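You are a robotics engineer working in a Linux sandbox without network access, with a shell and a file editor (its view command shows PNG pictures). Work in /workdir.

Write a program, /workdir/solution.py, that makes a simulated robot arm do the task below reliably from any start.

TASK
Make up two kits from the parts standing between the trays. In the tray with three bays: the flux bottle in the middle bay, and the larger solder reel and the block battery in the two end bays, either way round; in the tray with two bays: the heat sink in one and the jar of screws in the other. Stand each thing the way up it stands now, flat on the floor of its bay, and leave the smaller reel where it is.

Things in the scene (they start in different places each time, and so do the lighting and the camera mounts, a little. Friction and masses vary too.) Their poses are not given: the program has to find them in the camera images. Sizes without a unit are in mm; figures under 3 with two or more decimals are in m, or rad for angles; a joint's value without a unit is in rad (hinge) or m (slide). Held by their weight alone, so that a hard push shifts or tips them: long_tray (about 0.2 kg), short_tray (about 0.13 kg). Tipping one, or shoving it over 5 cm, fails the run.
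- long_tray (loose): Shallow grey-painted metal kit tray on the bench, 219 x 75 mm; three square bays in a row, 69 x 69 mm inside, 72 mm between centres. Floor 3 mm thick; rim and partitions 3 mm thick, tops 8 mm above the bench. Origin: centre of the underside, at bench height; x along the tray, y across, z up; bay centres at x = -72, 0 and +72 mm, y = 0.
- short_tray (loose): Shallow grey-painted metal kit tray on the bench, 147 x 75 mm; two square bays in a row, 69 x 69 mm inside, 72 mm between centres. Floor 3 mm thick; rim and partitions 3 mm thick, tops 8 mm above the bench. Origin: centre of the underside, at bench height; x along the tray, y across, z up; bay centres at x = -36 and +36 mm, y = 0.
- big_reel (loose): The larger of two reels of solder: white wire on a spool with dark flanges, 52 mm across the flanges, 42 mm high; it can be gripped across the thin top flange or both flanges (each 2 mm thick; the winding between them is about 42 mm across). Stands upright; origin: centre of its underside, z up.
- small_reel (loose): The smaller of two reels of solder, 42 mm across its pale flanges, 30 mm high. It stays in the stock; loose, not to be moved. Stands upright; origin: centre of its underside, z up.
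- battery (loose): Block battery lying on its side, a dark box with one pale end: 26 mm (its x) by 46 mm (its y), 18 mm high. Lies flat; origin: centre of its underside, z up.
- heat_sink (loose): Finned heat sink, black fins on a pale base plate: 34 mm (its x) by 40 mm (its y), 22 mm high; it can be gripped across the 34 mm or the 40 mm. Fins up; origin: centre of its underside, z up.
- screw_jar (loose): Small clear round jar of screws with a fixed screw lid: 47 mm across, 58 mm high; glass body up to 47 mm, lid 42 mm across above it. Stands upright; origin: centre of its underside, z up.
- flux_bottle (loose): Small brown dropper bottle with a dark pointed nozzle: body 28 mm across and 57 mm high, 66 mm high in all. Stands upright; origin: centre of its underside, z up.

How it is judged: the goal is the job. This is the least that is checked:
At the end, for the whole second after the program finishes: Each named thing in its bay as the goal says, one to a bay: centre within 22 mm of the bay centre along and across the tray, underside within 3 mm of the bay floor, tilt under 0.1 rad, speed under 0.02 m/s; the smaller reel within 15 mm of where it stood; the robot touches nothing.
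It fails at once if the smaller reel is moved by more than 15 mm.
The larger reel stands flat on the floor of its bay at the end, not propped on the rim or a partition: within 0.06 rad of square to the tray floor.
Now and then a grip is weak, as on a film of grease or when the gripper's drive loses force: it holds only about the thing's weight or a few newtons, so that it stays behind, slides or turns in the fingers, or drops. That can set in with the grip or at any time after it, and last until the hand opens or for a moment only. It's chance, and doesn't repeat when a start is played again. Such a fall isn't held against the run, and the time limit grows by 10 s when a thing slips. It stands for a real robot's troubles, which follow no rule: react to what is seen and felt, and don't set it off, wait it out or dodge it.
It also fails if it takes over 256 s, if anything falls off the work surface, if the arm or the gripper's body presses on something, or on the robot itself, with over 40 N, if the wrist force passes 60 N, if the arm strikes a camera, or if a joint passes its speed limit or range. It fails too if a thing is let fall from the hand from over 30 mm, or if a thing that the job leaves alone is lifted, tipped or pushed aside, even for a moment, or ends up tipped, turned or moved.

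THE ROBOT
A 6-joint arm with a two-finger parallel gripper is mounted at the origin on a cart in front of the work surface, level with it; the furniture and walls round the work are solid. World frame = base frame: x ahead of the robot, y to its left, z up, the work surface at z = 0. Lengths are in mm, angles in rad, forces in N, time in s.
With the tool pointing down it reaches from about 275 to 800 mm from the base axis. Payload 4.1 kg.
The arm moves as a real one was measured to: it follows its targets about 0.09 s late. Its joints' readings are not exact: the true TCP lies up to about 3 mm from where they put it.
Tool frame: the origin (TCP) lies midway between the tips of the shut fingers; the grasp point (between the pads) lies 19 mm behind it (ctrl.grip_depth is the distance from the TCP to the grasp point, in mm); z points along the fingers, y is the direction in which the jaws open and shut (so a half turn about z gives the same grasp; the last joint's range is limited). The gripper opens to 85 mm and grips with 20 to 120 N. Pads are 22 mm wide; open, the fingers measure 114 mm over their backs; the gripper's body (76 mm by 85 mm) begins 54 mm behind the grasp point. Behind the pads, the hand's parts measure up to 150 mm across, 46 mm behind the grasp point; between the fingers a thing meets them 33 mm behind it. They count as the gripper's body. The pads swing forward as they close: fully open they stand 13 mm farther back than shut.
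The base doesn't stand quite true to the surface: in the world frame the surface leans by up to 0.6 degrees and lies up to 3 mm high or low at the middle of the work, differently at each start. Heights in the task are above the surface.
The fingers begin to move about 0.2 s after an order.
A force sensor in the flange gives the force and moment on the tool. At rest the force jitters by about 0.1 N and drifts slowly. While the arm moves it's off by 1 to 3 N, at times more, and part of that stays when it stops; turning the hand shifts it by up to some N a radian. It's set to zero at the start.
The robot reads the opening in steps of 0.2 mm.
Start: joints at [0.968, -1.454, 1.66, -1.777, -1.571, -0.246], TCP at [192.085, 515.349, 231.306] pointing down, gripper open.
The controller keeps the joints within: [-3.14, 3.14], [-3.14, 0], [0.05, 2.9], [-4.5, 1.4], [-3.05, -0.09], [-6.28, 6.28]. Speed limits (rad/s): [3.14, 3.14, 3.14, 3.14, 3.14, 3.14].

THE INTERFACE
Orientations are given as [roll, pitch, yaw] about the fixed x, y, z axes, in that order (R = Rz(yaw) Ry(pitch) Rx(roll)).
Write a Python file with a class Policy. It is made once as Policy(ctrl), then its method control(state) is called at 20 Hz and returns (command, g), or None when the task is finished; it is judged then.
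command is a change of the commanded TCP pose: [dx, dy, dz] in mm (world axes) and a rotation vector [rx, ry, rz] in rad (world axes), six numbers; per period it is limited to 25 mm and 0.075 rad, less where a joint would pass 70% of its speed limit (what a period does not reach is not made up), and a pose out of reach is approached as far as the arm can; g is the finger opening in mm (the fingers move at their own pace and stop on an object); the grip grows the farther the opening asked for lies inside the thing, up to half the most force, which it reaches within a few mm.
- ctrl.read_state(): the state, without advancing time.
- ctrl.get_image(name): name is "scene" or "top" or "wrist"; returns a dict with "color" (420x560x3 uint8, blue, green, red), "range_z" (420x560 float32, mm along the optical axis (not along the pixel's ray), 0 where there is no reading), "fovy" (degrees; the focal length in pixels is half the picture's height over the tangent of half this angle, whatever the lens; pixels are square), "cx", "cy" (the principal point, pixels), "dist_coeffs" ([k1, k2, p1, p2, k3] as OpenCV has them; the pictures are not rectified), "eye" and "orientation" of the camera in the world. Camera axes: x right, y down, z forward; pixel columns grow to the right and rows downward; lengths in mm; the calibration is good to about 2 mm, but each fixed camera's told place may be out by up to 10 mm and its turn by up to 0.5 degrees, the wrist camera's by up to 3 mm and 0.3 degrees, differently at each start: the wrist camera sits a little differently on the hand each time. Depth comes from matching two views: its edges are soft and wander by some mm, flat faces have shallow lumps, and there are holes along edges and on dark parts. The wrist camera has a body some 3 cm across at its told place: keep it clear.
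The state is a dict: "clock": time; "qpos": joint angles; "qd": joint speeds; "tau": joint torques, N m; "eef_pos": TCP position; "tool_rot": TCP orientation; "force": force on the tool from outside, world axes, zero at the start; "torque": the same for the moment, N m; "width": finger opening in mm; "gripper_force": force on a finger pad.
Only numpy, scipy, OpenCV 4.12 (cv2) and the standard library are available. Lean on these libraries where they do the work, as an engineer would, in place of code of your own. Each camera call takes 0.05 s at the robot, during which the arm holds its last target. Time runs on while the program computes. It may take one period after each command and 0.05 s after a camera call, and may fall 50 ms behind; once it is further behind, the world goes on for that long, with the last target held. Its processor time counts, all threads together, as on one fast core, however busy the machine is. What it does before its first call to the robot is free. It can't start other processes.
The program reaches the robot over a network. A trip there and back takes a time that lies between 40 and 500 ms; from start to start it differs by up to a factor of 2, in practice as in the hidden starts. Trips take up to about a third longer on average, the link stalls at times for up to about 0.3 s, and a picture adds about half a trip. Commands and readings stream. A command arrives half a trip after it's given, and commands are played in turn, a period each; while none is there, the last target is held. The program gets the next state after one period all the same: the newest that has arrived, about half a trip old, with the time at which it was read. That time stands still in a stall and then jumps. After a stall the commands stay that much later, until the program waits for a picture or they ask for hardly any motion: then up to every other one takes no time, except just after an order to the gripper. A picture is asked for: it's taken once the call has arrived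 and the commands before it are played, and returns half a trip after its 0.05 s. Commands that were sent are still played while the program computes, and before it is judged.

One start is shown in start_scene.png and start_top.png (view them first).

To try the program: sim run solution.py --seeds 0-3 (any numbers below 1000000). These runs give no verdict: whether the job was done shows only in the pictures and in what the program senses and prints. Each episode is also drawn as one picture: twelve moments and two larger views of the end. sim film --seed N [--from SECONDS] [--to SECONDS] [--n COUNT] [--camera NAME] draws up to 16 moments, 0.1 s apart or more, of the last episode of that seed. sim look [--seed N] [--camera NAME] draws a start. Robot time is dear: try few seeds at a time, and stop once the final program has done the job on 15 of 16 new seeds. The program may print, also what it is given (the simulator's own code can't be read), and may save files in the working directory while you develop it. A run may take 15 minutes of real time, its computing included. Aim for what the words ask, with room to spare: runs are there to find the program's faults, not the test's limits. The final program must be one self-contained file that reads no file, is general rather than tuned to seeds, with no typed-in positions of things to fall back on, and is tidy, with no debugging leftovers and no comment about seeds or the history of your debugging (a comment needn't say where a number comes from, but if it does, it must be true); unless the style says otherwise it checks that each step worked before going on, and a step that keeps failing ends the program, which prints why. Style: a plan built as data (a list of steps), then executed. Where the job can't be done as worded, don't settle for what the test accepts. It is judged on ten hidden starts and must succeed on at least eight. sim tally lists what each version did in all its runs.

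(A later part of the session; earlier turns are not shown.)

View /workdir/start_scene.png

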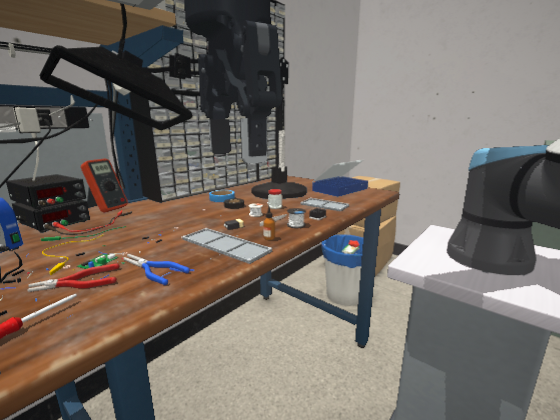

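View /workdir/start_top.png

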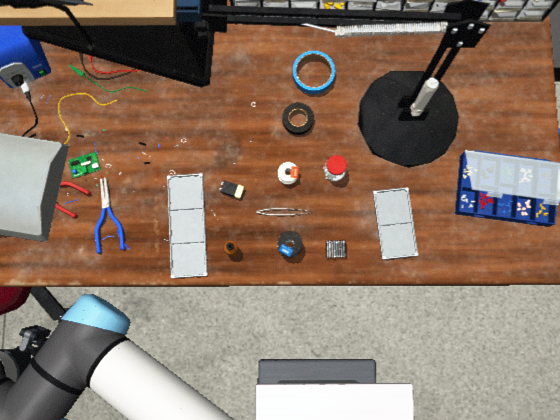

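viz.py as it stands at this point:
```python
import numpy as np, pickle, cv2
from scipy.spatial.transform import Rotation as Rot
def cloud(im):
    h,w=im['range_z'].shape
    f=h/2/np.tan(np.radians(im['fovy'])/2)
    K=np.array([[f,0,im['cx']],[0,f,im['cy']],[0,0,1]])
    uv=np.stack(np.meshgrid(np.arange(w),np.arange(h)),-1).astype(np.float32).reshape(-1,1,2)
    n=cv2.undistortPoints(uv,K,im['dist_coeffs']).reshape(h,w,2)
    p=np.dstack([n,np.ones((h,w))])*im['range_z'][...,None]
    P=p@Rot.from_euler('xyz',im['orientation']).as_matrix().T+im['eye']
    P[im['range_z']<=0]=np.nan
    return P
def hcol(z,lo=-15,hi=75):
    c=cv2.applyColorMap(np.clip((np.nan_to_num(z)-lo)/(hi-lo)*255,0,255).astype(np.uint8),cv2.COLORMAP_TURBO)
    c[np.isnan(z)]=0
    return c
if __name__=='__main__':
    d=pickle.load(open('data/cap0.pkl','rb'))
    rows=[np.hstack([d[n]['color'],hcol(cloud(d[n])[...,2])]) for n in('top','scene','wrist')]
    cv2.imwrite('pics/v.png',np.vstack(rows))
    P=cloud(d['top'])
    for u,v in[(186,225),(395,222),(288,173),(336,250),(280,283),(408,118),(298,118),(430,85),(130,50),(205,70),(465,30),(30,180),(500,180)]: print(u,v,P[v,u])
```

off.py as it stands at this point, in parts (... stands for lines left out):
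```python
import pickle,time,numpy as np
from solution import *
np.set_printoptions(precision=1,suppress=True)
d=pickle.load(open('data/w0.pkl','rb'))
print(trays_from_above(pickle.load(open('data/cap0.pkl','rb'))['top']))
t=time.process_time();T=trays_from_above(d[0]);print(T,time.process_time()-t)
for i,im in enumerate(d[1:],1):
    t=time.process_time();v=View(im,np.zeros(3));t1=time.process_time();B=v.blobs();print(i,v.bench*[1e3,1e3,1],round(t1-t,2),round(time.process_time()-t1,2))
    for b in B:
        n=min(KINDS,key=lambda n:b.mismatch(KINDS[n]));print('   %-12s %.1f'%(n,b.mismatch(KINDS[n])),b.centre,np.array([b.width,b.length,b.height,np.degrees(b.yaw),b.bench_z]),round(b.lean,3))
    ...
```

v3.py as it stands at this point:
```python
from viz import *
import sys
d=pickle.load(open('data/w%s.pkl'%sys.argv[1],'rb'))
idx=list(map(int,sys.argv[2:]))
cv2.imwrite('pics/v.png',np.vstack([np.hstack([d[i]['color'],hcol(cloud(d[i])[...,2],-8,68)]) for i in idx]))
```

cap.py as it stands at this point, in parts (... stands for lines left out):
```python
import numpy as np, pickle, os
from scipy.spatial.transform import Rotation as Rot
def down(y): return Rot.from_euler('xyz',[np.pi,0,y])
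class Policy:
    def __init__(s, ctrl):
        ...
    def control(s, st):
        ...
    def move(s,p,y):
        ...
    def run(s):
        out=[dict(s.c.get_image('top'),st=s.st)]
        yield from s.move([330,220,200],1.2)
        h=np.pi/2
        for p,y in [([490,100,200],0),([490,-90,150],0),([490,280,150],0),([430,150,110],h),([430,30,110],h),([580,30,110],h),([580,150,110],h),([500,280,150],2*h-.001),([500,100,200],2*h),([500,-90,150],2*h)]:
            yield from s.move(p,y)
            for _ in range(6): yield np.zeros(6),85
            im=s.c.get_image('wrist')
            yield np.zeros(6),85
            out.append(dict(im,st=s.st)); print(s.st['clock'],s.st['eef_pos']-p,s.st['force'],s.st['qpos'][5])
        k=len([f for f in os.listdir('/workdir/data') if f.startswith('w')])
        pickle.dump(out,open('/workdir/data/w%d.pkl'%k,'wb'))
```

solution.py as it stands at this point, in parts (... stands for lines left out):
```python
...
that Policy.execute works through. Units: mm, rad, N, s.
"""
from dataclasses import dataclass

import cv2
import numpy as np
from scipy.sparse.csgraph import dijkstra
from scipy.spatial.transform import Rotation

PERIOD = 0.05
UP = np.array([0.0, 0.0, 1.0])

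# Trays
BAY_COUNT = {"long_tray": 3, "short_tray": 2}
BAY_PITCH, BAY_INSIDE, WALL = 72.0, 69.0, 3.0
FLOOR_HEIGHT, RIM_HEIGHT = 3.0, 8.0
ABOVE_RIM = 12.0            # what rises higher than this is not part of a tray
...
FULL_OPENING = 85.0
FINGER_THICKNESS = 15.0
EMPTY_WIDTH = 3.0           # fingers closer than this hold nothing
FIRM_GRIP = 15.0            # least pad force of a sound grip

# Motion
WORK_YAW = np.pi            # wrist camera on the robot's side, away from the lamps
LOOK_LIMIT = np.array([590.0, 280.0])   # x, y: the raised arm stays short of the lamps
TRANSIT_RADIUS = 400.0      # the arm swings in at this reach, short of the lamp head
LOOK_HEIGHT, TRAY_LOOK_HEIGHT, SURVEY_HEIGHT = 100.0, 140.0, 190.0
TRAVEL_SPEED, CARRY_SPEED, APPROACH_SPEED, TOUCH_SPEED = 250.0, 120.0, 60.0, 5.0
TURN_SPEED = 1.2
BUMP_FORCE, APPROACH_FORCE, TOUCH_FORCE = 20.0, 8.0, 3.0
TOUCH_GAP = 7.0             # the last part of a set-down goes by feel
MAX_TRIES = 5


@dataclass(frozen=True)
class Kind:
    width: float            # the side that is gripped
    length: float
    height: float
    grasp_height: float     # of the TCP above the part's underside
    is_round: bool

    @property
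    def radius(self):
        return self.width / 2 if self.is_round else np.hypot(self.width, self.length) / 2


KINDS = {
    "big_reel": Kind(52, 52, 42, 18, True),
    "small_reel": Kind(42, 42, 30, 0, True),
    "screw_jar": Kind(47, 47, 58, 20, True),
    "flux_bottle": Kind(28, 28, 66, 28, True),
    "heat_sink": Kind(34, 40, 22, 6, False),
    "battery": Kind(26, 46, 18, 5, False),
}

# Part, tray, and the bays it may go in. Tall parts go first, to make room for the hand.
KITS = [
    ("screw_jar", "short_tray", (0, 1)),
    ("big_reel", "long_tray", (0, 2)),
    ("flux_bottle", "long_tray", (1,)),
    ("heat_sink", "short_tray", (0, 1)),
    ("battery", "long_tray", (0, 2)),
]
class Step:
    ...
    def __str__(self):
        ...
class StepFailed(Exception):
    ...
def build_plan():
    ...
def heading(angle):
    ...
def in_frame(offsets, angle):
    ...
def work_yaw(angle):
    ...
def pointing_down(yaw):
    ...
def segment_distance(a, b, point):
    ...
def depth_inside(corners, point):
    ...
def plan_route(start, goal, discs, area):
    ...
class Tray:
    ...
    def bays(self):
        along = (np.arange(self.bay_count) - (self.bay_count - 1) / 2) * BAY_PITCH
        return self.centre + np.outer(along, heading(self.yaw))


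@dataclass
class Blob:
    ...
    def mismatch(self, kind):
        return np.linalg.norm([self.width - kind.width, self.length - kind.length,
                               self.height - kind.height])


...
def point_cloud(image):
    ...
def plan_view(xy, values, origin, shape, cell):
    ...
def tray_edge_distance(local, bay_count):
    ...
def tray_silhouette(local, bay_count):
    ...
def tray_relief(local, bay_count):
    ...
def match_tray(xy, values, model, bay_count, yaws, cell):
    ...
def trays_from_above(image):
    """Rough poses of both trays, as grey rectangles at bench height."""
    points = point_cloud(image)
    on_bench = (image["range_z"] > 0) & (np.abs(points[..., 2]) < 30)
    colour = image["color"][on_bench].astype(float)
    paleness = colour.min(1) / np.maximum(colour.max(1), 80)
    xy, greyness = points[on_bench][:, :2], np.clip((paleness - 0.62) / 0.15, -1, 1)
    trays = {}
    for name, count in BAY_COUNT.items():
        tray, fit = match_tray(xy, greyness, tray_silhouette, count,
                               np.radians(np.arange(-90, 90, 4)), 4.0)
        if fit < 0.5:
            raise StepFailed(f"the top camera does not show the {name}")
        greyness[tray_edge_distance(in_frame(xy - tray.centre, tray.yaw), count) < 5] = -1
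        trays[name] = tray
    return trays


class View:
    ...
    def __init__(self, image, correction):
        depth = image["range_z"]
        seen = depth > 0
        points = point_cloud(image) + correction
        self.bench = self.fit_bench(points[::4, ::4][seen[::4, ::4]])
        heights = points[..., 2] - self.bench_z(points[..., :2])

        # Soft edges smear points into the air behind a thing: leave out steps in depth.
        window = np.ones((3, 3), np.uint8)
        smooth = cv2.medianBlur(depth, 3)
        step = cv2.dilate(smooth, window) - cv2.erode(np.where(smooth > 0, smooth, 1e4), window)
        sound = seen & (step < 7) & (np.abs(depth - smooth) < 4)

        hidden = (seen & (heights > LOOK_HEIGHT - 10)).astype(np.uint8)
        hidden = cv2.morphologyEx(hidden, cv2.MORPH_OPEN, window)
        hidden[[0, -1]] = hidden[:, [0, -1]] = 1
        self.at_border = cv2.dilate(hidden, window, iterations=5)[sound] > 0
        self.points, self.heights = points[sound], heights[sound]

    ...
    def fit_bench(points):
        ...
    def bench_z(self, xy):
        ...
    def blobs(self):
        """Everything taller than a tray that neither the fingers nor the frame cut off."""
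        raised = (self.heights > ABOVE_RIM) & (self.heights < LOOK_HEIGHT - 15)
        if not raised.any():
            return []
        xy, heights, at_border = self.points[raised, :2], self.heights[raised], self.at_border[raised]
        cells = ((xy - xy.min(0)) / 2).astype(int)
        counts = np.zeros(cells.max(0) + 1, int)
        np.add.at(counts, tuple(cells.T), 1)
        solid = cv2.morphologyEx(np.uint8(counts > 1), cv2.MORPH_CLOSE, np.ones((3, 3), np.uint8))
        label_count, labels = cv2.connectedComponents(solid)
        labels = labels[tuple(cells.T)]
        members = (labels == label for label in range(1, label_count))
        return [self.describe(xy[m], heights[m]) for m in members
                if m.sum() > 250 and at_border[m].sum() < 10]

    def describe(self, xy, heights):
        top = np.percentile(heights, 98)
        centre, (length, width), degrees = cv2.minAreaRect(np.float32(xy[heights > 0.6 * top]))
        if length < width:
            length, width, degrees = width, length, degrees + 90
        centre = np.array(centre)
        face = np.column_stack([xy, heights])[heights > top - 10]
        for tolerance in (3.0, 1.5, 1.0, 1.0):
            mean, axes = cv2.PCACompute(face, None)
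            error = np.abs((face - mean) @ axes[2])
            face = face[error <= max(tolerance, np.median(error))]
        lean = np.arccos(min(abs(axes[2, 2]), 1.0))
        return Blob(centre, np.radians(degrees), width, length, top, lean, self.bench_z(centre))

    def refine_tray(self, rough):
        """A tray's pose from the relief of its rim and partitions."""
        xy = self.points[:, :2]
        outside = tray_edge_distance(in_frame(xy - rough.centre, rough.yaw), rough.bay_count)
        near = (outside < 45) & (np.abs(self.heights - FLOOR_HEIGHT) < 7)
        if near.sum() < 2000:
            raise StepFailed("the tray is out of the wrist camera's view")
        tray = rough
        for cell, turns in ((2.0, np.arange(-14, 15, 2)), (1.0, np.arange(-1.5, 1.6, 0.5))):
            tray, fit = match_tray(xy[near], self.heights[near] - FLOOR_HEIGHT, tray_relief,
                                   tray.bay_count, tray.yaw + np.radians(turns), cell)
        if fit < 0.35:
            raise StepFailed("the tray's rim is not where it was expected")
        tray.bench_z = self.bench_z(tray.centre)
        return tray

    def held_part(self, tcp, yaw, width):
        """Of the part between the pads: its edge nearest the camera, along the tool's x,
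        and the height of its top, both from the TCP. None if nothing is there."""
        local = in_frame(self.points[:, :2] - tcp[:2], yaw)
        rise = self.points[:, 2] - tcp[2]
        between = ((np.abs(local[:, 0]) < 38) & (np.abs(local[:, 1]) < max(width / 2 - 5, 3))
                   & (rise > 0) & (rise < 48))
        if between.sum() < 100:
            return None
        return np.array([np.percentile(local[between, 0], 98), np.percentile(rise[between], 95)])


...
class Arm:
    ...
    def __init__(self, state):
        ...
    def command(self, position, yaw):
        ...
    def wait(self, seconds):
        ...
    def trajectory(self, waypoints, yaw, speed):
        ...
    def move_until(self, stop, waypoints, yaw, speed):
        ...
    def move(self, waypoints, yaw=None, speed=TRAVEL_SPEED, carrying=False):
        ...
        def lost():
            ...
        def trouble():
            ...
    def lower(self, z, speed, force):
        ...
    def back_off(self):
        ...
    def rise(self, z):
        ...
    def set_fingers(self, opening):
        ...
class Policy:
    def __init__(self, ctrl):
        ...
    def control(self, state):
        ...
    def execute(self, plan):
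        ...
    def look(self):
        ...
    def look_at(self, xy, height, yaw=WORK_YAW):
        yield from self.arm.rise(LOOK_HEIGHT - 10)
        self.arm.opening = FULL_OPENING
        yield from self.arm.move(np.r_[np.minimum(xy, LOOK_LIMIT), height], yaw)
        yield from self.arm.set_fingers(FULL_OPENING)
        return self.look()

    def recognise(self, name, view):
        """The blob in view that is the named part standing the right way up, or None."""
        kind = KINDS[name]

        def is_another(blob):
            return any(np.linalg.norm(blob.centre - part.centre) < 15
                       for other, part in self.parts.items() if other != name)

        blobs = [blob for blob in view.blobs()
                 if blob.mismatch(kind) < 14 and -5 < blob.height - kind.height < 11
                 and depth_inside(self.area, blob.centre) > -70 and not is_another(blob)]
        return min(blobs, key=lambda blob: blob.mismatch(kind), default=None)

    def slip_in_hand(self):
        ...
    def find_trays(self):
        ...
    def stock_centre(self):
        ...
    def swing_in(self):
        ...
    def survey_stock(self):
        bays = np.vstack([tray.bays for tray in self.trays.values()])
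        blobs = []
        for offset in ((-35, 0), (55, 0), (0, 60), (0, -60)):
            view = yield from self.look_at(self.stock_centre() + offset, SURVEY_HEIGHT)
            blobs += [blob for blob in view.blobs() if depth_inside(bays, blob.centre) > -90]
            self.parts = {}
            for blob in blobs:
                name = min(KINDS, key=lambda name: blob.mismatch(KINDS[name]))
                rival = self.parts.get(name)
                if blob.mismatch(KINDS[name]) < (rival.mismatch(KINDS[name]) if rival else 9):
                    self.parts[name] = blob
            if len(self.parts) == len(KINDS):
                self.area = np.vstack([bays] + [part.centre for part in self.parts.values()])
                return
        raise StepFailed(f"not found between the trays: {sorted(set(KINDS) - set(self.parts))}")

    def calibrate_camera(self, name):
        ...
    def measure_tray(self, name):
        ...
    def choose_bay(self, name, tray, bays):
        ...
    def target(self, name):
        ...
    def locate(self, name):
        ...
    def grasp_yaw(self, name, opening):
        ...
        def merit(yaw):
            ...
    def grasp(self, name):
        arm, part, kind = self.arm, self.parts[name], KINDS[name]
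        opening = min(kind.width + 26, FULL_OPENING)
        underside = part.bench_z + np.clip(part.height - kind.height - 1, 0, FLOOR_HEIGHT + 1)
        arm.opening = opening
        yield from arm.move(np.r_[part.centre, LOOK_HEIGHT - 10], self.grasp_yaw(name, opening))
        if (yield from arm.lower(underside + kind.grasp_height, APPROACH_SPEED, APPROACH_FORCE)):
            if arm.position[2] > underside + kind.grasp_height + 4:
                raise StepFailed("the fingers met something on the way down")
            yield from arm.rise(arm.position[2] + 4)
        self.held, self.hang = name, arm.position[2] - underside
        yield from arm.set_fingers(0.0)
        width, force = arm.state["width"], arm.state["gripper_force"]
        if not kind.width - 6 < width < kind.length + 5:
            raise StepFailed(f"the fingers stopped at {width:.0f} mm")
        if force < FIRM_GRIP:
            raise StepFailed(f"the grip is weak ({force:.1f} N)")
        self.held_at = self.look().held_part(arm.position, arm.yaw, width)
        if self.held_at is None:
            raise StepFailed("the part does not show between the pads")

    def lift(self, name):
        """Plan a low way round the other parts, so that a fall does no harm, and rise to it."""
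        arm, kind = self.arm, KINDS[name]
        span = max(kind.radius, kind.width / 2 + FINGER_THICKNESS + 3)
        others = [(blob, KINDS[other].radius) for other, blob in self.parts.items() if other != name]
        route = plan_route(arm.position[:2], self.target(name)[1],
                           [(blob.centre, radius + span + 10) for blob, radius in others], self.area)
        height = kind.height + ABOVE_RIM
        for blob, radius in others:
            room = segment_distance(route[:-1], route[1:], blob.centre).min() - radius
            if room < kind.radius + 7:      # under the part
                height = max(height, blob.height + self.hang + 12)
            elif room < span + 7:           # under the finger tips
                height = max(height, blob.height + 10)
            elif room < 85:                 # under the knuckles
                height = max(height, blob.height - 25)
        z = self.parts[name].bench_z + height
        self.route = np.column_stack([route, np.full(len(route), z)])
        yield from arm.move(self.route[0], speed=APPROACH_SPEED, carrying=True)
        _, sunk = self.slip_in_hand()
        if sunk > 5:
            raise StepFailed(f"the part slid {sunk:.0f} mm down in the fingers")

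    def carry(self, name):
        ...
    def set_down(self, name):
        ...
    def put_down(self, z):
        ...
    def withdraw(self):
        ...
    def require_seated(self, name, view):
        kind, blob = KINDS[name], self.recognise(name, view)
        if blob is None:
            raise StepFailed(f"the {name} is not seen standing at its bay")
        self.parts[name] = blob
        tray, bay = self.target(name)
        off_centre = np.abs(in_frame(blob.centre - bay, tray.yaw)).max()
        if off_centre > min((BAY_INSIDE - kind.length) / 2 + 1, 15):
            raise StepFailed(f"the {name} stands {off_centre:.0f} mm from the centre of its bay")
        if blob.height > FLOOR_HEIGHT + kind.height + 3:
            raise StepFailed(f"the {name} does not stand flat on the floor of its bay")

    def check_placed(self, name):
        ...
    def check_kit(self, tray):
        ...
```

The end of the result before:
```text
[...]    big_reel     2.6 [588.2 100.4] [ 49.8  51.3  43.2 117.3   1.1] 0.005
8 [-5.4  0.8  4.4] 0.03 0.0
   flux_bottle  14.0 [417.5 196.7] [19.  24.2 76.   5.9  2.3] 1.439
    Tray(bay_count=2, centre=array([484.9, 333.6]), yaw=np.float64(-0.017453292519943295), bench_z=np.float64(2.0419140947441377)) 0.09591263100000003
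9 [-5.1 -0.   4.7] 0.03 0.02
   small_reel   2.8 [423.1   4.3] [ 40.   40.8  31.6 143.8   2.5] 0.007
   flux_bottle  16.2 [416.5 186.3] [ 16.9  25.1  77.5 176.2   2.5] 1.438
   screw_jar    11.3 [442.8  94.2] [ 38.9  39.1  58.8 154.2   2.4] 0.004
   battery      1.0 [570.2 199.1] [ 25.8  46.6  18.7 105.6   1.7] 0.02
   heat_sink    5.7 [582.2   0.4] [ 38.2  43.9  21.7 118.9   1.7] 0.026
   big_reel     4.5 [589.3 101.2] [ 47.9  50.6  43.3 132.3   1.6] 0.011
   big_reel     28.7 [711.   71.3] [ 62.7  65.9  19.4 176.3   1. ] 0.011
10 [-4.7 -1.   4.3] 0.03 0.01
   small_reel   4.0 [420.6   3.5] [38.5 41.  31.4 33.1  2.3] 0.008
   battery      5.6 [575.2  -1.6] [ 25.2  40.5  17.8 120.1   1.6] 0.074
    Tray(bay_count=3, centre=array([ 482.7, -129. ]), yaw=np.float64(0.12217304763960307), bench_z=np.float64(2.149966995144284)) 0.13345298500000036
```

```bash
cd /workdir; cat > prof.py <<'E'
import pickle,numpy as np,cv2
from solution import *
d=pickle.load(open('data/w0.pkl','rb'))
T=[]
for i,c in [(4,(415,195)),(9,(417,191)),(1,(415,193)),(4,(440,97)),(6,(576,0)),(9,(580,0))]:
    v=View(d[i],np.zeros(3)); q=v.points[:,:2]-c; m=(np.linalg.norm(q,axis=1)<38)&(v.heights<95)
    col=[]
    for ax in (0,1):
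        im=np.full((320,240,3),255,np.uint8)
        for z in range(0,100,10): cv2.line(im,(0,300-3*z),(240,300-3*z),(220,)*3);cv2.putText(im,str(z),(0,300-3*z),0,.35,(0,0,255))
        for a,h in zip(q[m,ax],v.heights[m]): im[int(np.clip(300-3*h,0,319)),int(120+3*a)]=0
        col.append(im)
    im=np.full((240,240,3),255,np.uint8)
    from viz import hcol
    for p,k in zip(q[m],hcol(v.heights[m][:,None],0,80 if c[0]<500 else 25)[:,0]): cv2.circle(im,(int(120+3*p[0]),int(120+3*p[1])),1,tuple(map(int,k)),-1)
    T.append(np.vstack(col+[im]))
cv2.imwrite('pics/v.png',np.hstack(T))
E
python3 prof.py
```

View /workdir/pics/v.png

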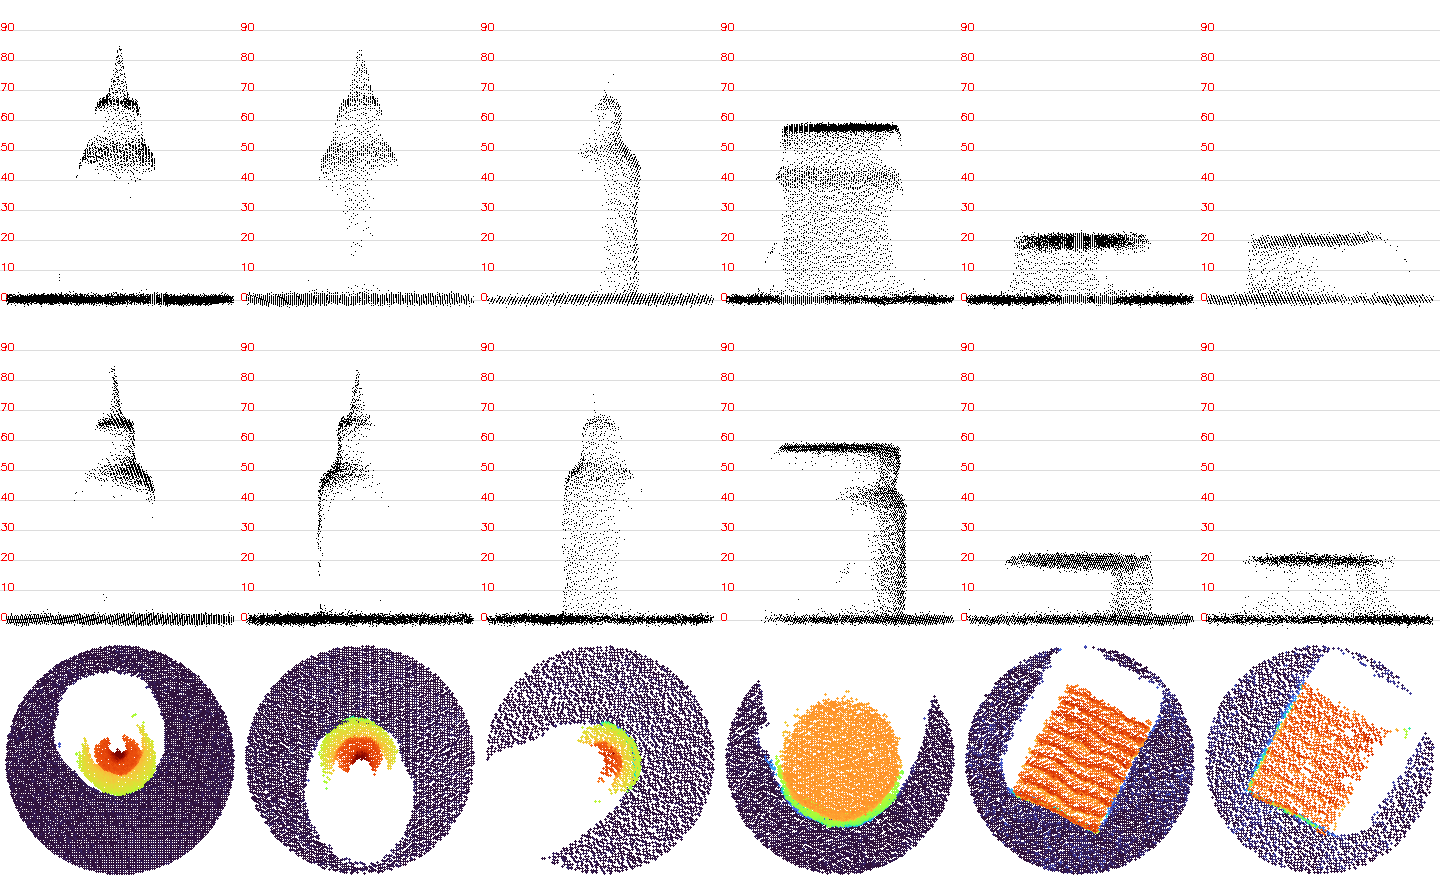

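```bash
cd /workdir; cat > ed.py <<'E'
def rep(*pairs):
    s=open('solution.py').read()
    for a,b in zip(pairs[::2],pairs[1::2]):
        assert s.count(a)==1,(s.count(a),a)
        s=s.replace(a,b)
    open('solution.py','w').write(s)
E
cat > e1.py <<'E'
from ed import rep
rep('''LOOK_HEIGHT, TRAY_LOOK_HEIGHT, SURVEY_HEIGHT = 100.0, 140.0, 190.0
''','''CLEAR_HEIGHT = 100.0        # above every part
LOOK_HEIGHT, TRAY_LOOK_HEIGHT, SURVEY_HEIGHT = 110.0, 140.0, 190.0
''',
'''    is_round: bool

''','''    is_round: bool
    max_lean: float         # of its top face when it stands flat
    spike: float = 0.0      # a thin tip above `height`, which depth shows only in part

''',
'''Kind(52, 52, 42, 18, True)''','Kind(52, 52, 42, 18, True, 0.04)',
'Kind(42, 42, 30, 0, True)','Kind(42, 42, 30, 0, True, 0.06)',
'Kind(47, 47, 58, 20, True)','Kind(47, 47, 58, 20, True, 0.06)',
'Kind(28, 28, 66, 28, True)','Kind(28, 28, 66, 35, True, np.inf, spike=19)',
'Kind(34, 40, 22, 6, False)','Kind(34, 40, 22, 6, False, 0.09)',
'Kind(26, 46, 18, 5, False)','Kind(26, 46, 18, 5, False, 0.07)',
'''        return np.linalg.norm([self.width - kind.width, self.length - kind.length,
                               self.height - kind.height])
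''','''        """How unlike a standing `kind` it is. A round part hides its own far side."""
        weights = (0.3, 0.6, 1.0) if kind.is_round else (1.0, 1.0, 1.0)
        errors = (self.width - kind.width, self.length - kind.length, self.too_high(kind))
        return np.linalg.norm(np.multiply(weights, errors))

    def too_high(self, kind):
        return self.height - np.clip(self.height, kind.height, kind.height + kind.spike)
''',
'heights > LOOK_HEIGHT - 10','heights > CLEAR_HEIGHT',
'self.heights < LOOK_HEIGHT - 15','self.heights < CLEAR_HEIGHT - 5',
'''        centre, (length, width), degrees = cv2.minAreaRect(np.float32(xy[heights > 0.6 * top]))
''','''        _, (length, width), degrees = cv2.minAreaRect(np.float32(xy[heights > 0.4 * top + 7]))
''',
'''        centre = np.array(centre)
        face = np.column_stack([xy, heights])[heights > top - 10]
''','''        face = np.column_stack([xy, heights])[heights > top - 8]
        centre = np.array(cv2.minAreaRect(np.float32(face[:, :2]))[0])
''',
'(rise < 48)','(rise < 54)',
'self.arm.rise(LOOK_HEIGHT - 10)','self.arm.rise(CLEAR_HEIGHT)',
'blob.mismatch(kind) < 14 and -5 < blob.height - kind.height < 11','blob.mismatch(kind) < 12 and blob.too_high(kind) > -4',
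'''            if len(self.parts) == len(KINDS):
                self.area = np.vstack([bays] + [part.centre for part in self.parts.values()])
                return
        raise StepFailed(f"not found between the trays: {sorted(set(KINDS) - set(self.parts))}")
''','''            centres = [part.centre for part in self.parts.values()]
            if len(centres) == len(KINDS) and pdist(centres).min() > 25:
                self.area = np.vstack([bays, centres])
                return
        raise StepFailed(f"the six parts cannot be told apart; seen: {sorted(self.parts)}")
''',
'from scipy.spatial.transform','from scipy.spatial.distance import pdist\nfrom scipy.spatial.transform',
'''        underside = part.bench_z + np.clip(part.height - kind.height - 1, 0, FLOOR_HEIGHT + 1)
''','''        at_tray = any(tray.edge_distance(part.centre) < kind.radius for tray in self.trays.values())
        underside = part.bench_z + (FLOOR_HEIGHT if at_tray else 0.0)
        z = max(underside + kind.grasp_height, part.bench_z + RIM_HEIGHT + 2 if at_tray else -np.inf)
''',
'np.r_[part.centre, LOOK_HEIGHT - 10]','np.r_[part.centre, CLEAR_HEIGHT]',
'arm.lower(underside + kind.grasp_height, A','arm.lower(z, A',
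'arm.position[2] > underside + kind.grasp_height + 4','arm.position[2] > z + 4',
'''        if not kind.width - 6 < width < kind.length + 5:''','''        if min(abs(width - kind.width), abs(width - kind.length)) > 5:''',
'''        return self.centre + np.outer(along, heading(self.yaw))
''','''        return self.centre + np.outer(along, heading(self.yaw))

    def edge_distance(self, xy):
        return tray_edge_distance(in_frame(xy - self.centre, self.yaw), self.bay_count)
''',
'tray_edge_distance(in_frame(xy - tray.centre, tray.yaw), count) < 5','tray.edge_distance(xy) < 5',
'''        outside = tray_edge_distance(in_frame(xy - rough.centre, rough.yaw), rough.bay_count)
        near = (outside < 45)''','''        near = (rough.edge_distance(xy) < 45)''',
'''        height = kind.height + ABOVE_RIM
''','''        height = kind.height + max(ABOVE_RIM, kind.spike)
''',
'''        if blob.height > FLOOR_HEIGHT + kind.height + 3:''','''        if blob.too_high(kind) > FLOOR_HEIGHT + 3.5 or blob.lean > kind.max_lean:''')
E
python3 e1.py; python3 off.py | grep -v Tray
cat > dbg_tail.py <<'E'

import pickle, os
np.set_printoptions(precision=1, suppress=True, linewidth=200)
_P = Policy
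class Policy(_P):
    def __init__(s, ctrl):
        super().__init__(ctrl); s.log=[]; s.ims=[]; s.tag=''
        real=ctrl
        class C:
            def get_image(_, n):
                im=real.get_image(n); s.ims.append(dict(im,tag=s.tag,pos=s.arm.position,yaw=s.arm.yaw,width=s.arm.state['width'])); return im
        s.ctrl=C()
        for a in {st.action for st in build_plan()}:
            def w(*args,_f=getattr(s,a),_a=a):
                s.tag=_a+str(args[:1]); return _f(*args)
            setattr(s,a,w)
    def control(s, st):
        r=super().control(st)
        s.log.append((s.tag,st['clock'],*st['eef_pos'],*st['force'],st['width'],st['gripper_force'],s.arm.position[2]))
        if r is None:
            k=len([f for f in os.listdir('/workdir/data') if f.startswith('r')])
            fn='/workdir/data/r%d_%d.pkl'%(k,st['clock']*10)
            pickle.dump((s.log,s.ims),open(fn,'wb')); print(fn,'cam',s.camera_error)
        return r
    def slip_in_hand(s):
        r=super().slip_in_hand(); st=s.arm.state
        print('  %.1f'%st['clock'],s.tag,'slip',np.array(r),'at',s.held_at,'w %.1f f %.1f z %.0f'%(st['width'],st['gripper_force'],s.arm.position[2])); return r
    def require_seated(s,name,view):
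        try: return super().require_seated(name,view)
        finally:
            b=s.parts[name];t,bay=s.target(name)
            print('  seated',name,in_frame(b.centre-bay,t.yaw),'h %.1f lean %.3f mis %.1f'%(b.too_high(KINDS[name]),b.lean,b.mismatch(KINDS[name])),'tray',t.centre)
E
cat solution.py dbg_tail.py > dbg.py; sim run dbg.py --seeds 0
```

```text
1 [-6.5  1.9  5.1] 0.04 0.02
   small_reel   2.2 [420.6   7.9] [ 38.5  39.9  31.5 132.1   2.4] 0.014
   screw_jar    2.7 [440.6  97.8] [40.4 44.1 58.6  2.   2.4] 0.003
   battery      1.6 [568.8 201. ] [ 25.4  44.8  18.8 105.2   1.8] 0.017
   heat_sink    1.6 [576.7   2.3] [ 33.2  41.3  21.5 117.9   1.4] 0.023
   big_reel     2.4 [587.8 103.7] [47.9 49.5 43.4 55.4  1.5] 0.007
2 [-6.   0.8  5.1] 0.04 0.01
   heat_sink    4.2 [574.9   2.7] [ 34.6  44.1  21.4 117.1   1.6] 0.024
3 [-7.4  2.5  4.9] 0.04 0.01
   battery      0.9 [569.9 203.5] [ 26.3  46.2  18.8 104.2   1.1] 0.012
4 [-5.9  0.   4.7] 0.03 0.01
   flux_bottle  2.2 [414.4 193.4] [ 22.4  25.6  77.8 152.8   2.3] 1.436
   screw_jar    3.1 [440.   95.9] [ 42.1  42.6  58.5 151.3   2.1] 0.01
   battery      1.9 [568.2 201.2] [ 27.8  46.2  18.5 103.2   1.4] 0.012
5 [-5.7 -0.3  4.7] 0.03 0.01
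   small_reel   1.7 [419.3   5.1] [38.1 41.6 31.3 60.9  2.3] 0.003
   screw_jar    3.5 [439.3  94.1] [ 39.8  42.6  58.8 134.7   2.1] 0.001
   heat_sink    2.9 [575.8   0.1] [ 35.3  42.6  22.2 118.2   1.4] 0.006
6 [-6.5 -0.2  5. ] 0.03 0.01
   heat_sink    2.4 [576.2  -0.7] [ 32.8  42.1  21.9 117.2   1.3] 0.021
   big_reel     1.5 [587.4 100. ] [ 49.5  51.3  43.3 153.7   1.2] 0.002
7 [-6.9 -0.2  5.2] 0.03 0.01
   battery      1.3 [569.1 199.7] [ 25.6  44.9  18.6 104.9   1.3] 0.003
   big_reel     1.4 [588.2 100.4] [ 49.8  51.3  43.2 117.3   1.1] 0.005
8 [-5.4  0.8  4.4] 0.03 0.0
   flux_bottle  2.6 [417.6 193.4] [ 20.6  25.7  76.  171.5   2.3] 1.427
9 [-5.1 -0.   4.7] 0.03 0.01
   small_reel   1.9 [423.1   4.3] [ 40.   40.8  31.6 143.8   2.5] 0.007
   flux_bottle  3.0 [417.5 190. ] [ 18.9  25.8  77.5 167.5   2.5] 1.458
   screw_jar    5.4 [442.7  94. ] [ 38.9  39.1  58.8 154.2   2.4] 0.004
   battery      0.8 [570.2 199.1] [ 25.8  46.1  18.7 105.6   1.7] 0.02
   heat_sink    2.6 [580.4   0.2] [ 34.8  42.5  21.7 118.9   1.7] 0.024
   big_reel     2.0 [589.3 101.2] [ 47.9  50.6  43.3 132.3   1.6] 0.011
   small_reel   18.6 [711.   71.3] [ 62.7  65.3  19.4 175.9   1. ] 0.011
10 [-4.7 -1.   4.3] 0.03 0.01
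   small_reel   1.9 [420.6   3.5] [38.5 41.  31.4 33.1  2.3] 0.008
   battery      4.9 [575.2  -1.6] [ 23.9  41.6  17.8 124.6   1.6] 0.074
seed 0: ran (141.62 s, 1.27 s of it while the program computed)
  peaks (forces smoothed over 0.04 s; joint_speed as a share of its limit): {'wrist_N': 32.88, 'joint_speed': 0.48}
  printed:
      32.6 lift('screw_jar',) slip [0.1 0.2] at [22.5 38.4] w 46.1 f 19.3 z 74
      36.8 set_down('screw_jar',) slip [0.1 0.3] at [22.5 38.4] w 46.1 f 19.6 z 74
      seated screw_jar [0.1 0.1] h 4.0 lean 0.003 mis 5.3 tray [ 490.1 -112.9]
      55.9 lift('big_reel',) slip [0.8 0.9] at [24.8 25.1] w 47.1 f 62.0 z 58
      58.6 set_down('big_reel',) slip [0.5 0.9] at [24.8 25.1] w 47.1 f 62.0 z 58
      seated big_reel [-3.  -0.6] h 4.6 lean 0.002 mis 4.9 tray [486.3 310.9]
      76.9 lift('flux_bottle',) slip [0.3 0.1] at [12.8 41.7] w 26.0 f 58.9 z 90
      79.9 set_down('flux_bottle',) slip [ 0.  -0.1] at [12.8 41.7] w 27.2 f 19.6 z 90
      seated flux_bottle [ 1.2 -1.3] h 0.0 lean 1.491 mis 2.6 tray [485.6 310.9]
      100.0 lift('heat_sink',) slip [0.1 0.4] at [20.2 16.5] w 32.3 f 59.9 z 40
      102.8 set_down('heat_sink',) slip [0.2 0.4] at [20.2 16.5] w 32.3 f 59.9 z 40
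      seated heat_sink [0.3 1.2] h 3.1 lean 0.018 mis 3.9 tray [ 490.3 -113.2]
      122.8 lift('battery',) slip [0.3 0.3] at [24.  13.1] w 24.5 f 61.1 z 59
      126.0 set_down('battery',) slip [0.1 0.3] at [24.  13.1] w 24.5 f 61.1 z 59
      seated battery [-1.9  0.5] h 3.5 lean 0.006 mis 3.7 tray [486. 311.]
      seated big_reel [-1.9 -0.1] h 4.7 lean 0.002 mis 4.8 tray [485.4 311. ]
      seated flux_bottle [ 0.2 -1.1] h 0.0 lean 1.496 mis 3.6 tray [485.4 311. ]
      seated battery [-1.8  0.3] h 3.5 lean 0.007 mis 3.6 tray [485.4 311. ]
      seated screw_jar [-0.2 -1. ] h 4.0 lean 0.006 mis 5.1 tray [ 490.5 -112.6]
      seated heat_sink [-0.3  0.2] h 2.9 lean 0.013 mis 4.2 tray [ 490.5 -112.6]
    Both kits are made up and checked.
    /workdir/data/r0_1391.pkl cam [-2.3 -1.5]
seed 0 drawn, picture: /workdir/pics/film_3_0.png
1 run
```

View /workdir/pics/film_3_0.png

```bash
cd /workdir; cat > lg.py <<'E'
import pickle,sys,numpy as np,cv2,itertools
np.set_printoptions(precision=1,suppress=True,linewidth=200)
log,ims=pickle.load(open(sys.argv[1],'rb'))
for tag,g in itertools.groupby(log,lambda r:r[0]):
    a=np.array([r[1:] for r in g]); print('%-36s %.1f-%.1f'%(tag,a[0,0],a[-1,0]),'dF',np.abs(a[:,4:7]-a[0,4:7]).max(0),'grip',a[:,8].min().round(1),a[:,8].max().round(1))
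    if tag.startswith('set_down') and len(sys.argv)>2:
        k=a[:,6].argmax(); print(a[k-14:k+16:2][:,[0,3,6,7,8,9]].T)
    if tag.startswith(('lift','carry')) and len(sys.argv)>2: print(a[::3][:,[7,8]].T)
    if tag.startswith(('grasp')) and len(sys.argv)>2: print(a[-24:][:,[7,8]].T)
T=[cv2.putText(cv2.resize(i['color'],(373,280)),i['tag'],(3,15),0,.5,(0,255,0)) for i in ims if i['tag'].startswith(('grasp','lift','set_down','carry'))]
while len(T)%3: T.append(T[0]*0)
cv2.imwrite('pics/v.png',np.vstack([np.hstack(T[i:i+3]) for i in range(0,len(T),3)]))
E
python3 lg.py data/r0_1391.pkl v
```

View /workdir/pics/v.png

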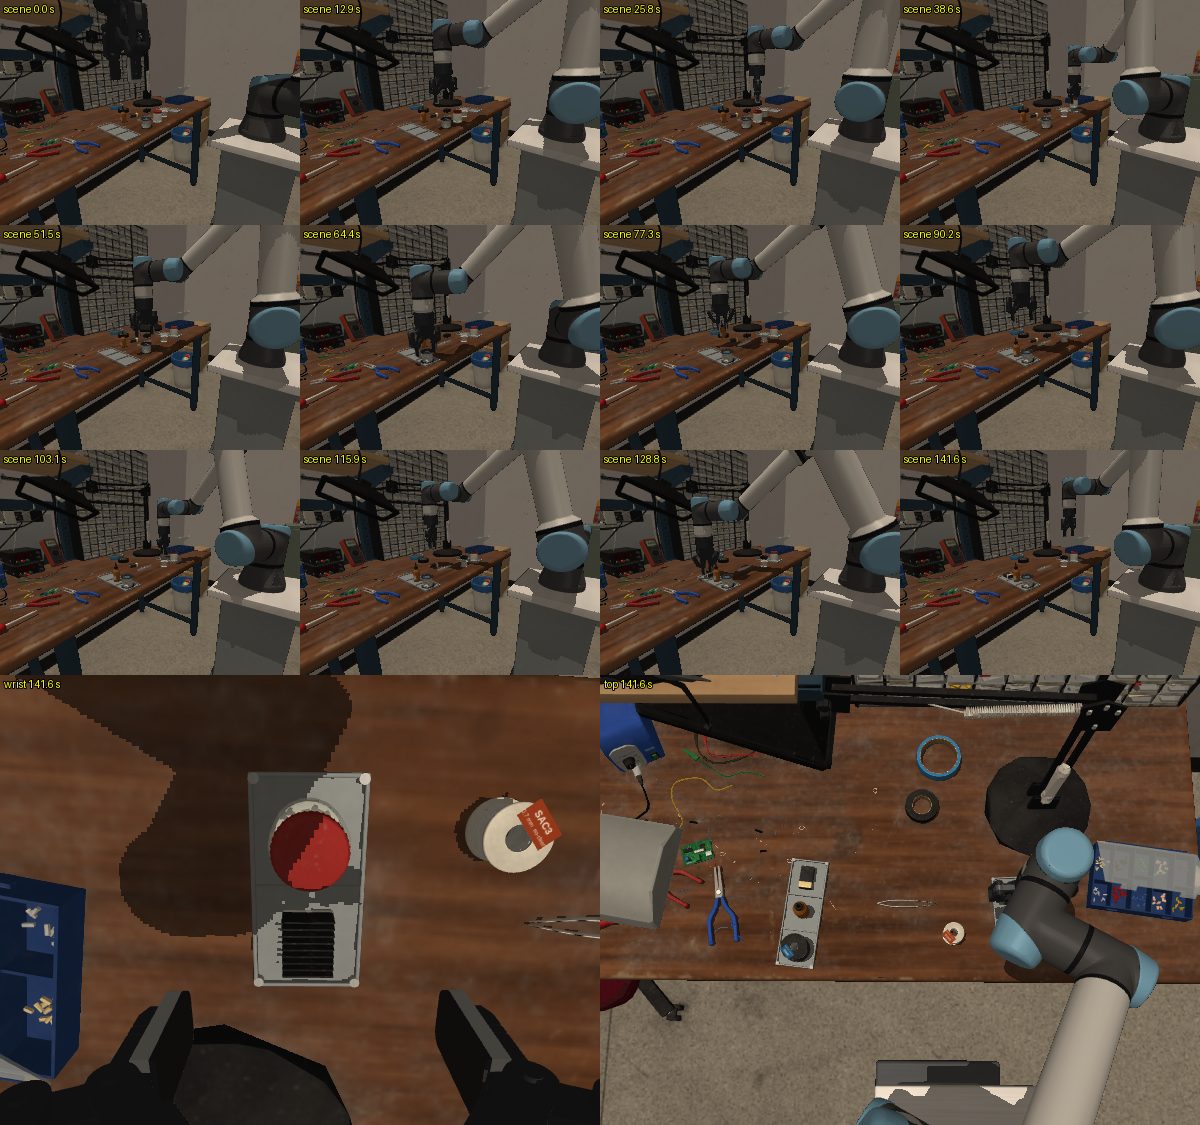

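```text
swing_in()                           0.0-3.6 dF [8.1 7.5 1.2] grip 0.0 0.0
survey_stock()                       3.7-7.0 dF [2.6 0.9 0.7] grip 0.0 0.0
calibrate_camera('big_reel',)        7.0-14.4 dF [7.1 7.4 1.7] grip 0.0 0.0
measure_tray('long_tray',)           14.5-17.5 dF [7.1 5.4 0.8] grip 0.0 0.0
measure_tray('short_tray',)          17.5-20.8 dF [1.3 3.5 1.3] grip 0.0 0.0
locate('screw_jar',)                 20.9-23.6 dF [1.5 3.3 0.9] grip 0.0 0.0
grasp('screw_jar',)                  23.6-29.8 dF [4.  4.  7.6] grip 0.0 60.7
[[72.9 72.9 72.9 72.9 72.9 72.9 72.9 72.9 72.9 72.9 72.9 72.9 72.9 68.3 61.4 57.6 53.9 46.4 44.9 44.9 44.9 44.9 44.9 44.9]
 [ 0.   0.   0.   0.   0.   0.   0.   0.   0.   0.   0.   0.   0.   0.   0.   0.   0.   7.4 60.6 60.7 60.7 60.7 60.7 60.7]]
lift('screw_jar',)                   30.0-32.5 dF [0.9 0.7 8.4] grip 19.3 60.8
[[44.9 46.1 46.1 46.1 46.1 46.1 46.1 46.1 46.1 46.1 46.1 46.1 46.1]
 [60.8 19.5 19.5 19.5 19.3 19.3 19.3 19.3 19.3 19.3 19.3 19.3 19.3]]
carry('screw_jar',)                  32.6-36.7 dF [3.7 4.9 1.6] grip 19.3 19.6
[[46.1 46.1 46.1 46.1 46.1 46.1 46.1 46.1 46.1 46.1 46.1 46.1 46.1 46.1 46.1 46.1 46.1 46.1 46.1 46.1 46.1 46.1 46.1 46.1]
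 [19.3 19.3 19.3 19.3 19.3 19.3 19.3 19.3 19.3 19.3 19.3 19.3 19.3 19.3 19.3 19.6 19.6 19.6 19.6 19.6 19.6 19.6 19.6 19.6]]
set_down('screw_jar',)               36.8-42.7 dF [1.1 1.5 3.9] grip 0.0 20.5
[[40.8 40.9 41.  41.1 41.2 41.3 41.5 41.6 41.7 41.7 41.8 42.  42.1 42.1 42.2]
 [27.9 27.4 27.  26.5 26.1 25.6 24.9 24.5 24.  23.7 23.3 24.6 25.3 25.4 25.4]
 [-0.9 -0.7 -0.7 -0.8 -1.1  1.4  2.1  2.3  1.8  2.   1.9 -0.9 -1.6 -1.9 -2. ]
 [46.1 46.1 46.1 46.1 46.1 46.1 46.1 46.1 46.1 46.1 46.1 46.1 45.9 45.9 45.9]
 [19.6 19.6 19.6 19.6 19.6 19.8 20.3 20.5 20.5 20.5 20.3 15.2 18.9 19.5 19.6]
 [24.5 24.  23.5 23.1 22.9 22.9 25.4 25.4 25.4 25.4 25.4 25.4 25.4 25.4 25.4]]
measure_tray('short_tray',)          42.8-45.6 dF [1.5 1.  2.3] grip 0.0 0.0
locate('big_reel',)                  45.6-48.6 dF [1.6 2.8 0.9] grip 0.0 0.0
grasp('big_reel',)                   48.7-53.6 dF [ 9.5  2.4 28.5] grip 0.0 60.6
[[78.  78.  78.  78.  78.  78.  78.  78.  78.  78.  78.  78.  78.  78.  78.  77.5 71.2 64.1 55.6 48.3 47.3 47.3 47.1 47.1]
 [ 0.   0.   0.   0.   0.   0.   0.   0.   0.   0.   0.   0.   0.   0.   0.   0.   0.   0.   0.  52.2 59.2 59.3 60.6 60.6]]
lift('big_reel',)                    53.6-55.8 dF [ 1.1  1.2 11. ] grip 60.6 62.0
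[[47.1 47.1 47.1 47.1 47.1 47.1 47.1 47.1 47.1 47.1 47.1]
 [60.6 60.6 60.6 60.6 61.3 62.  62.  62.  62.  62.  62. ]]
carry('big_reel',)                   55.9-58.5 dF [1.  1.3 0.8] grip 62.0 62.0
[[47.1 47.1 47.1 47.1 47.1 47.1 47.1 47.1 47.1 47.1 47.1 47.1 47.1 47.1]
 [62.  62.  62.  62.  62.  62.  62.  62.  62.  62.  62.  62.  62.  62. ]]
set_down('big_reel',)                58.6-64.2 dF [ 3.8  2.3 15.7] grip 0.0 63.8
[[62.7 62.9 62.9 63.  63.1 63.2 63.3 63.4 63.5 63.6 63.7 63.9 64.  64.  64.1]
 [27.7 26.7 26.5 26.4 26.2 26.  25.6 25.  25.8 26.3 26.3 26.3 26.3 26.3 26.3]
 [-3.1 -3.7  2.2  7.4 11.  11.6 11.8 12.  -3.2 -3.4 -3.7 -3.4 -3.5 -3.3 -3.5]
 [47.1 47.1 47.1 47.1 47.1 47.1 47.1 47.1 47.1 47.1 47.1 47.1 47.1 47.1 47.1]
 [62.  62.  62.3 62.6 62.9 63.1 63.4 63.8 63.  63.  63.  63.  63.  63.  63. ]
 [24.5 24.1 26.6 26.6 26.6 26.6 26.6 26.6 26.6 26.6 26.6 26.6 26.6 26.6 26.6]]
measure_tray('long_tray',)           64.3-67.2 dF [2.6 2.  1.3] grip 0.0 0.0
locate('flux_bottle',)               67.2-69.4 dF [2.3 1.6 1. ] grip 0.0 0.0
grasp('flux_bottle',)                69.5-74.4 dF [ 2.7  3.1 11.2] grip 0.0 58.9
[[54.1 54.1 54.1 54.1 54.1 54.1 54.1 54.1 54.1 54.1 54.1 54.1 51.5 44.5 37.1 34.5 27.2 26.  26.  26.  26.  26.  26.  26. ]
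 [ 0.   0.   0.   0.   0.   0.   0.   0.   0.   0.   0.   0.   0.   0.   0.   0.  20.6 58.9 58.9 58.9 58.9 58.9 58.9 58.9]]
lift('flux_bottle',)                 74.5-76.9 dF [1.  1.3 4.5] grip 58.9 58.9
[[26.  26.  26.  26.  26.  26.  26.  26.  26.  26.  26.  26. ]
 [58.9 58.9 58.9 58.9 58.9 58.9 58.9 58.9 58.9 58.9 58.9 58.9]]
carry('flux_bottle',)                76.9-79.8 dF [1.4 3.8 0.9] grip 19.6 58.9
[[26.  26.  26.  26.  26.  26.  26.  27.  27.2 27.2 27.2 27.2 27.2 27.2 27.2]
 [58.9 58.9 58.9 58.9 58.9 58.9 58.9 25.8 19.6 19.6 19.6 19.6 19.6 19.6 19.6]]
set_down('flux_bottle',)             79.9-85.8 dF [1.1 1.3 3.2] grip 0.0 19.8
[[83.9 84.  84.  84.  84.1 84.3 84.4 84.5 84.6 84.8 84.9 84.9 85.  85.  85.1]
 [45.3 44.8 44.8 44.5 44.  43.2 42.8 42.4 42.  41.2 40.7 40.4 40.5 40.5 42. ]
 [-0.  -0.  -0.2 -0.  -0.3  2.   2.3  3.   2.4  2.2  2.4  2.1 -1.  -1.   0.3]
 [27.2 27.2 27.2 27.2 27.2 27.2 27.2 27.2 27.2 27.2 27.2 27.2 27.2 27.2 27.2]
 [19.6 19.6 19.6 19.6 19.6 19.8 19.6 19.6 19.6 19.6 19.6 19.6 19.4 19.4 19.4]
 [42.5 42.  41.5 41.  40.5 40.2 40.  42.4 42.4 42.4 42.4 42.4 42.4 42.4 42.4]]
measure_tray('long_tray',)           85.8-88.5 dF [1.1 1.4 1.3] grip 0.0 0.0
locate('heat_sink',)                 88.5-91.4 dF [1.8 2.3 1.7] grip 0.0 0.0
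grasp('heat_sink',)                  91.4-98.0 dF [4.8 6.9 3.9] grip 0.0 60.3
[[60.  60.  60.  60.  60.  60.  60.  60.  60.  60.  60.  60.  60.  60.  57.6 50.5 43.  36.7 32.3 32.3 32.3 32.3 32.3 32.3]
 [ 0.   0.   0.   0.   0.   0.   0.   0.   0.   0.   0.   0.   0.   0.   0.   0.   0.   0.  60.  60.3 60.3 60.3 60.3 60.3]]
lift('heat_sink',)                   98.0-100.0 dF [1.  1.  5.8] grip 59.9 60.3
[[32.3 32.3 32.3 32.3 32.3 32.3 32.3 32.3 32.3]
 [60.3 60.3 60.3 60.3 59.9 59.9 59.9 59.9 59.9]]
carry('heat_sink',)                  100.0-102.8 dF [4.7 6.8 0.9] grip 59.9 60.0
[[32.3 32.3 32.3 32.3 32.3 32.3 32.3 32.3 32.3 32.3 32.3 32.3 32.3 32.3 32.3]
 [59.9 59.9 59.9 59.9 59.9 60.  59.9 59.9 59.9 59.9 59.9 59.9 59.9 59.9 59.9]]
set_down('heat_sink',)               102.8-108.4 dF [ 5.5  1.7 33.9] grip 0.0 63.6
[[106.9 107.  107.  107.1 107.3 107.3 107.5 107.6 107.7 107.8 107.9 107.9 107.9 108.1 108.2]
 [ 12.8  12.3  12.1  12.   11.8  11.8  11.7  11.6  12.2  12.2  12.2  12.2  12.2  12.2  12.2]
 [ -0.4  -0.1   4.7   8.   16.9  21.3  27.8  33.6   0.7   0.5   0.8   0.9   0.9   1.1   1.1]
 [ 32.3  32.3  32.3  32.3  32.3  32.3  32.3  32.3  32.3  32.3  32.3  32.3  32.3  32.3  32.3]
 [ 59.9  59.9  60.4  60.8  61.7  62.3  63.   63.6  60.   60.   60.   60.   60.   60.   60. ]
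 [ 10.1   9.6  12.1  12.1  12.1  12.1  12.1  12.1  12.1  12.1  12.1  12.1  12.1  12.1  12.1]]
measure_tray('short_tray',)          108.4-111.2 dF [2.3 1.4 1.9] grip 0.0 0.0
locate('battery',)                   111.2-114.0 dF [1.1 2.2 1.3] grip 0.0 0.0
grasp('battery',)                    114.0-120.3 dF [5.7 5.3 4.1] grip 0.0 61.6
[[52.  52.  52.  52.  52.  52.  52.  52.  52.  52.  52.  52.  52.  52.  52.  48.5 41.3 33.8 26.2 24.5 24.5 24.5 24.5 24.5]
 [ 0.   0.   0.   0.   0.   0.   0.   0.   0.   0.   0.   0.   0.   0.   0.   0.   0.   0.   0.5 61.4 61.6 61.6 61.6 61.6]]
lift('battery',)                     120.3-122.7 dF [0.5 1.  5.6] grip 61.1 61.6
[[24.5 24.5 24.5 24.5 24.5 24.5 24.5 24.5 24.5 24.5 24.5 24.5]
 [61.6 61.6 61.6 61.6 61.1 61.1 61.1 61.1 61.1 61.1 61.1 61.1]]
carry('battery',)                    122.8-126.0 dF [5.  6.1 1.1] grip 61.1 61.1
[[24.5 24.5 24.5 24.5 24.5 24.5 24.5 24.5 24.5 24.5 24.5 24.5 24.5 24.5 24.5 24.5 24.5]
 [61.1 61.1 61.1 61.1 61.1 61.1 61.1 61.1 61.1 61.1 61.1 61.1 61.1 61.1 61.1 61.1 61.1]]
set_down('battery',)                 126.0-131.6 dF [ 4.9  1.7 27.7] grip 0.0 64.5
[[130.2 130.3 130.4 130.4 130.6 130.7 130.7 130.8 131.  131.1 131.1 131.2 131.4 131.5 131.6]
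 [ 13.9  13.6  13.5  13.4  13.3  13.2  13.2  13.1  13.7  13.7  13.7  13.7  13.7  13.7  13.6]
 [ -0.7   3.3   5.6   9.4  16.9  21.6  22.4  27.4   0.1   0.6   1.    0.9   1.    1.1   0. ]
 [ 24.5  24.5  24.5  24.5  24.5  24.5  24.5  24.5  24.5  24.5  24.5  24.5  24.5  24.5  37.7]
 [ 61.1  61.6  61.9  62.3  63.3  63.8  63.9  64.5  61.2  61.2  61.2  61.2  61.2  61.2   0. ]
 [ 10.9  13.6  13.6  13.6  13.6  13.6  13.6  13.6  13.6  13.6  13.6  13.6  13.6  13.6  13.6]]
measure_tray('long_tray',)           131.7-135.8 dF [1.7 1.3 1.5] grip 0.0 0.0
measure_tray('short_tray',)          135.9-139.2 dF [1.2 3.6 1.1] grip 0.0 0.0
```

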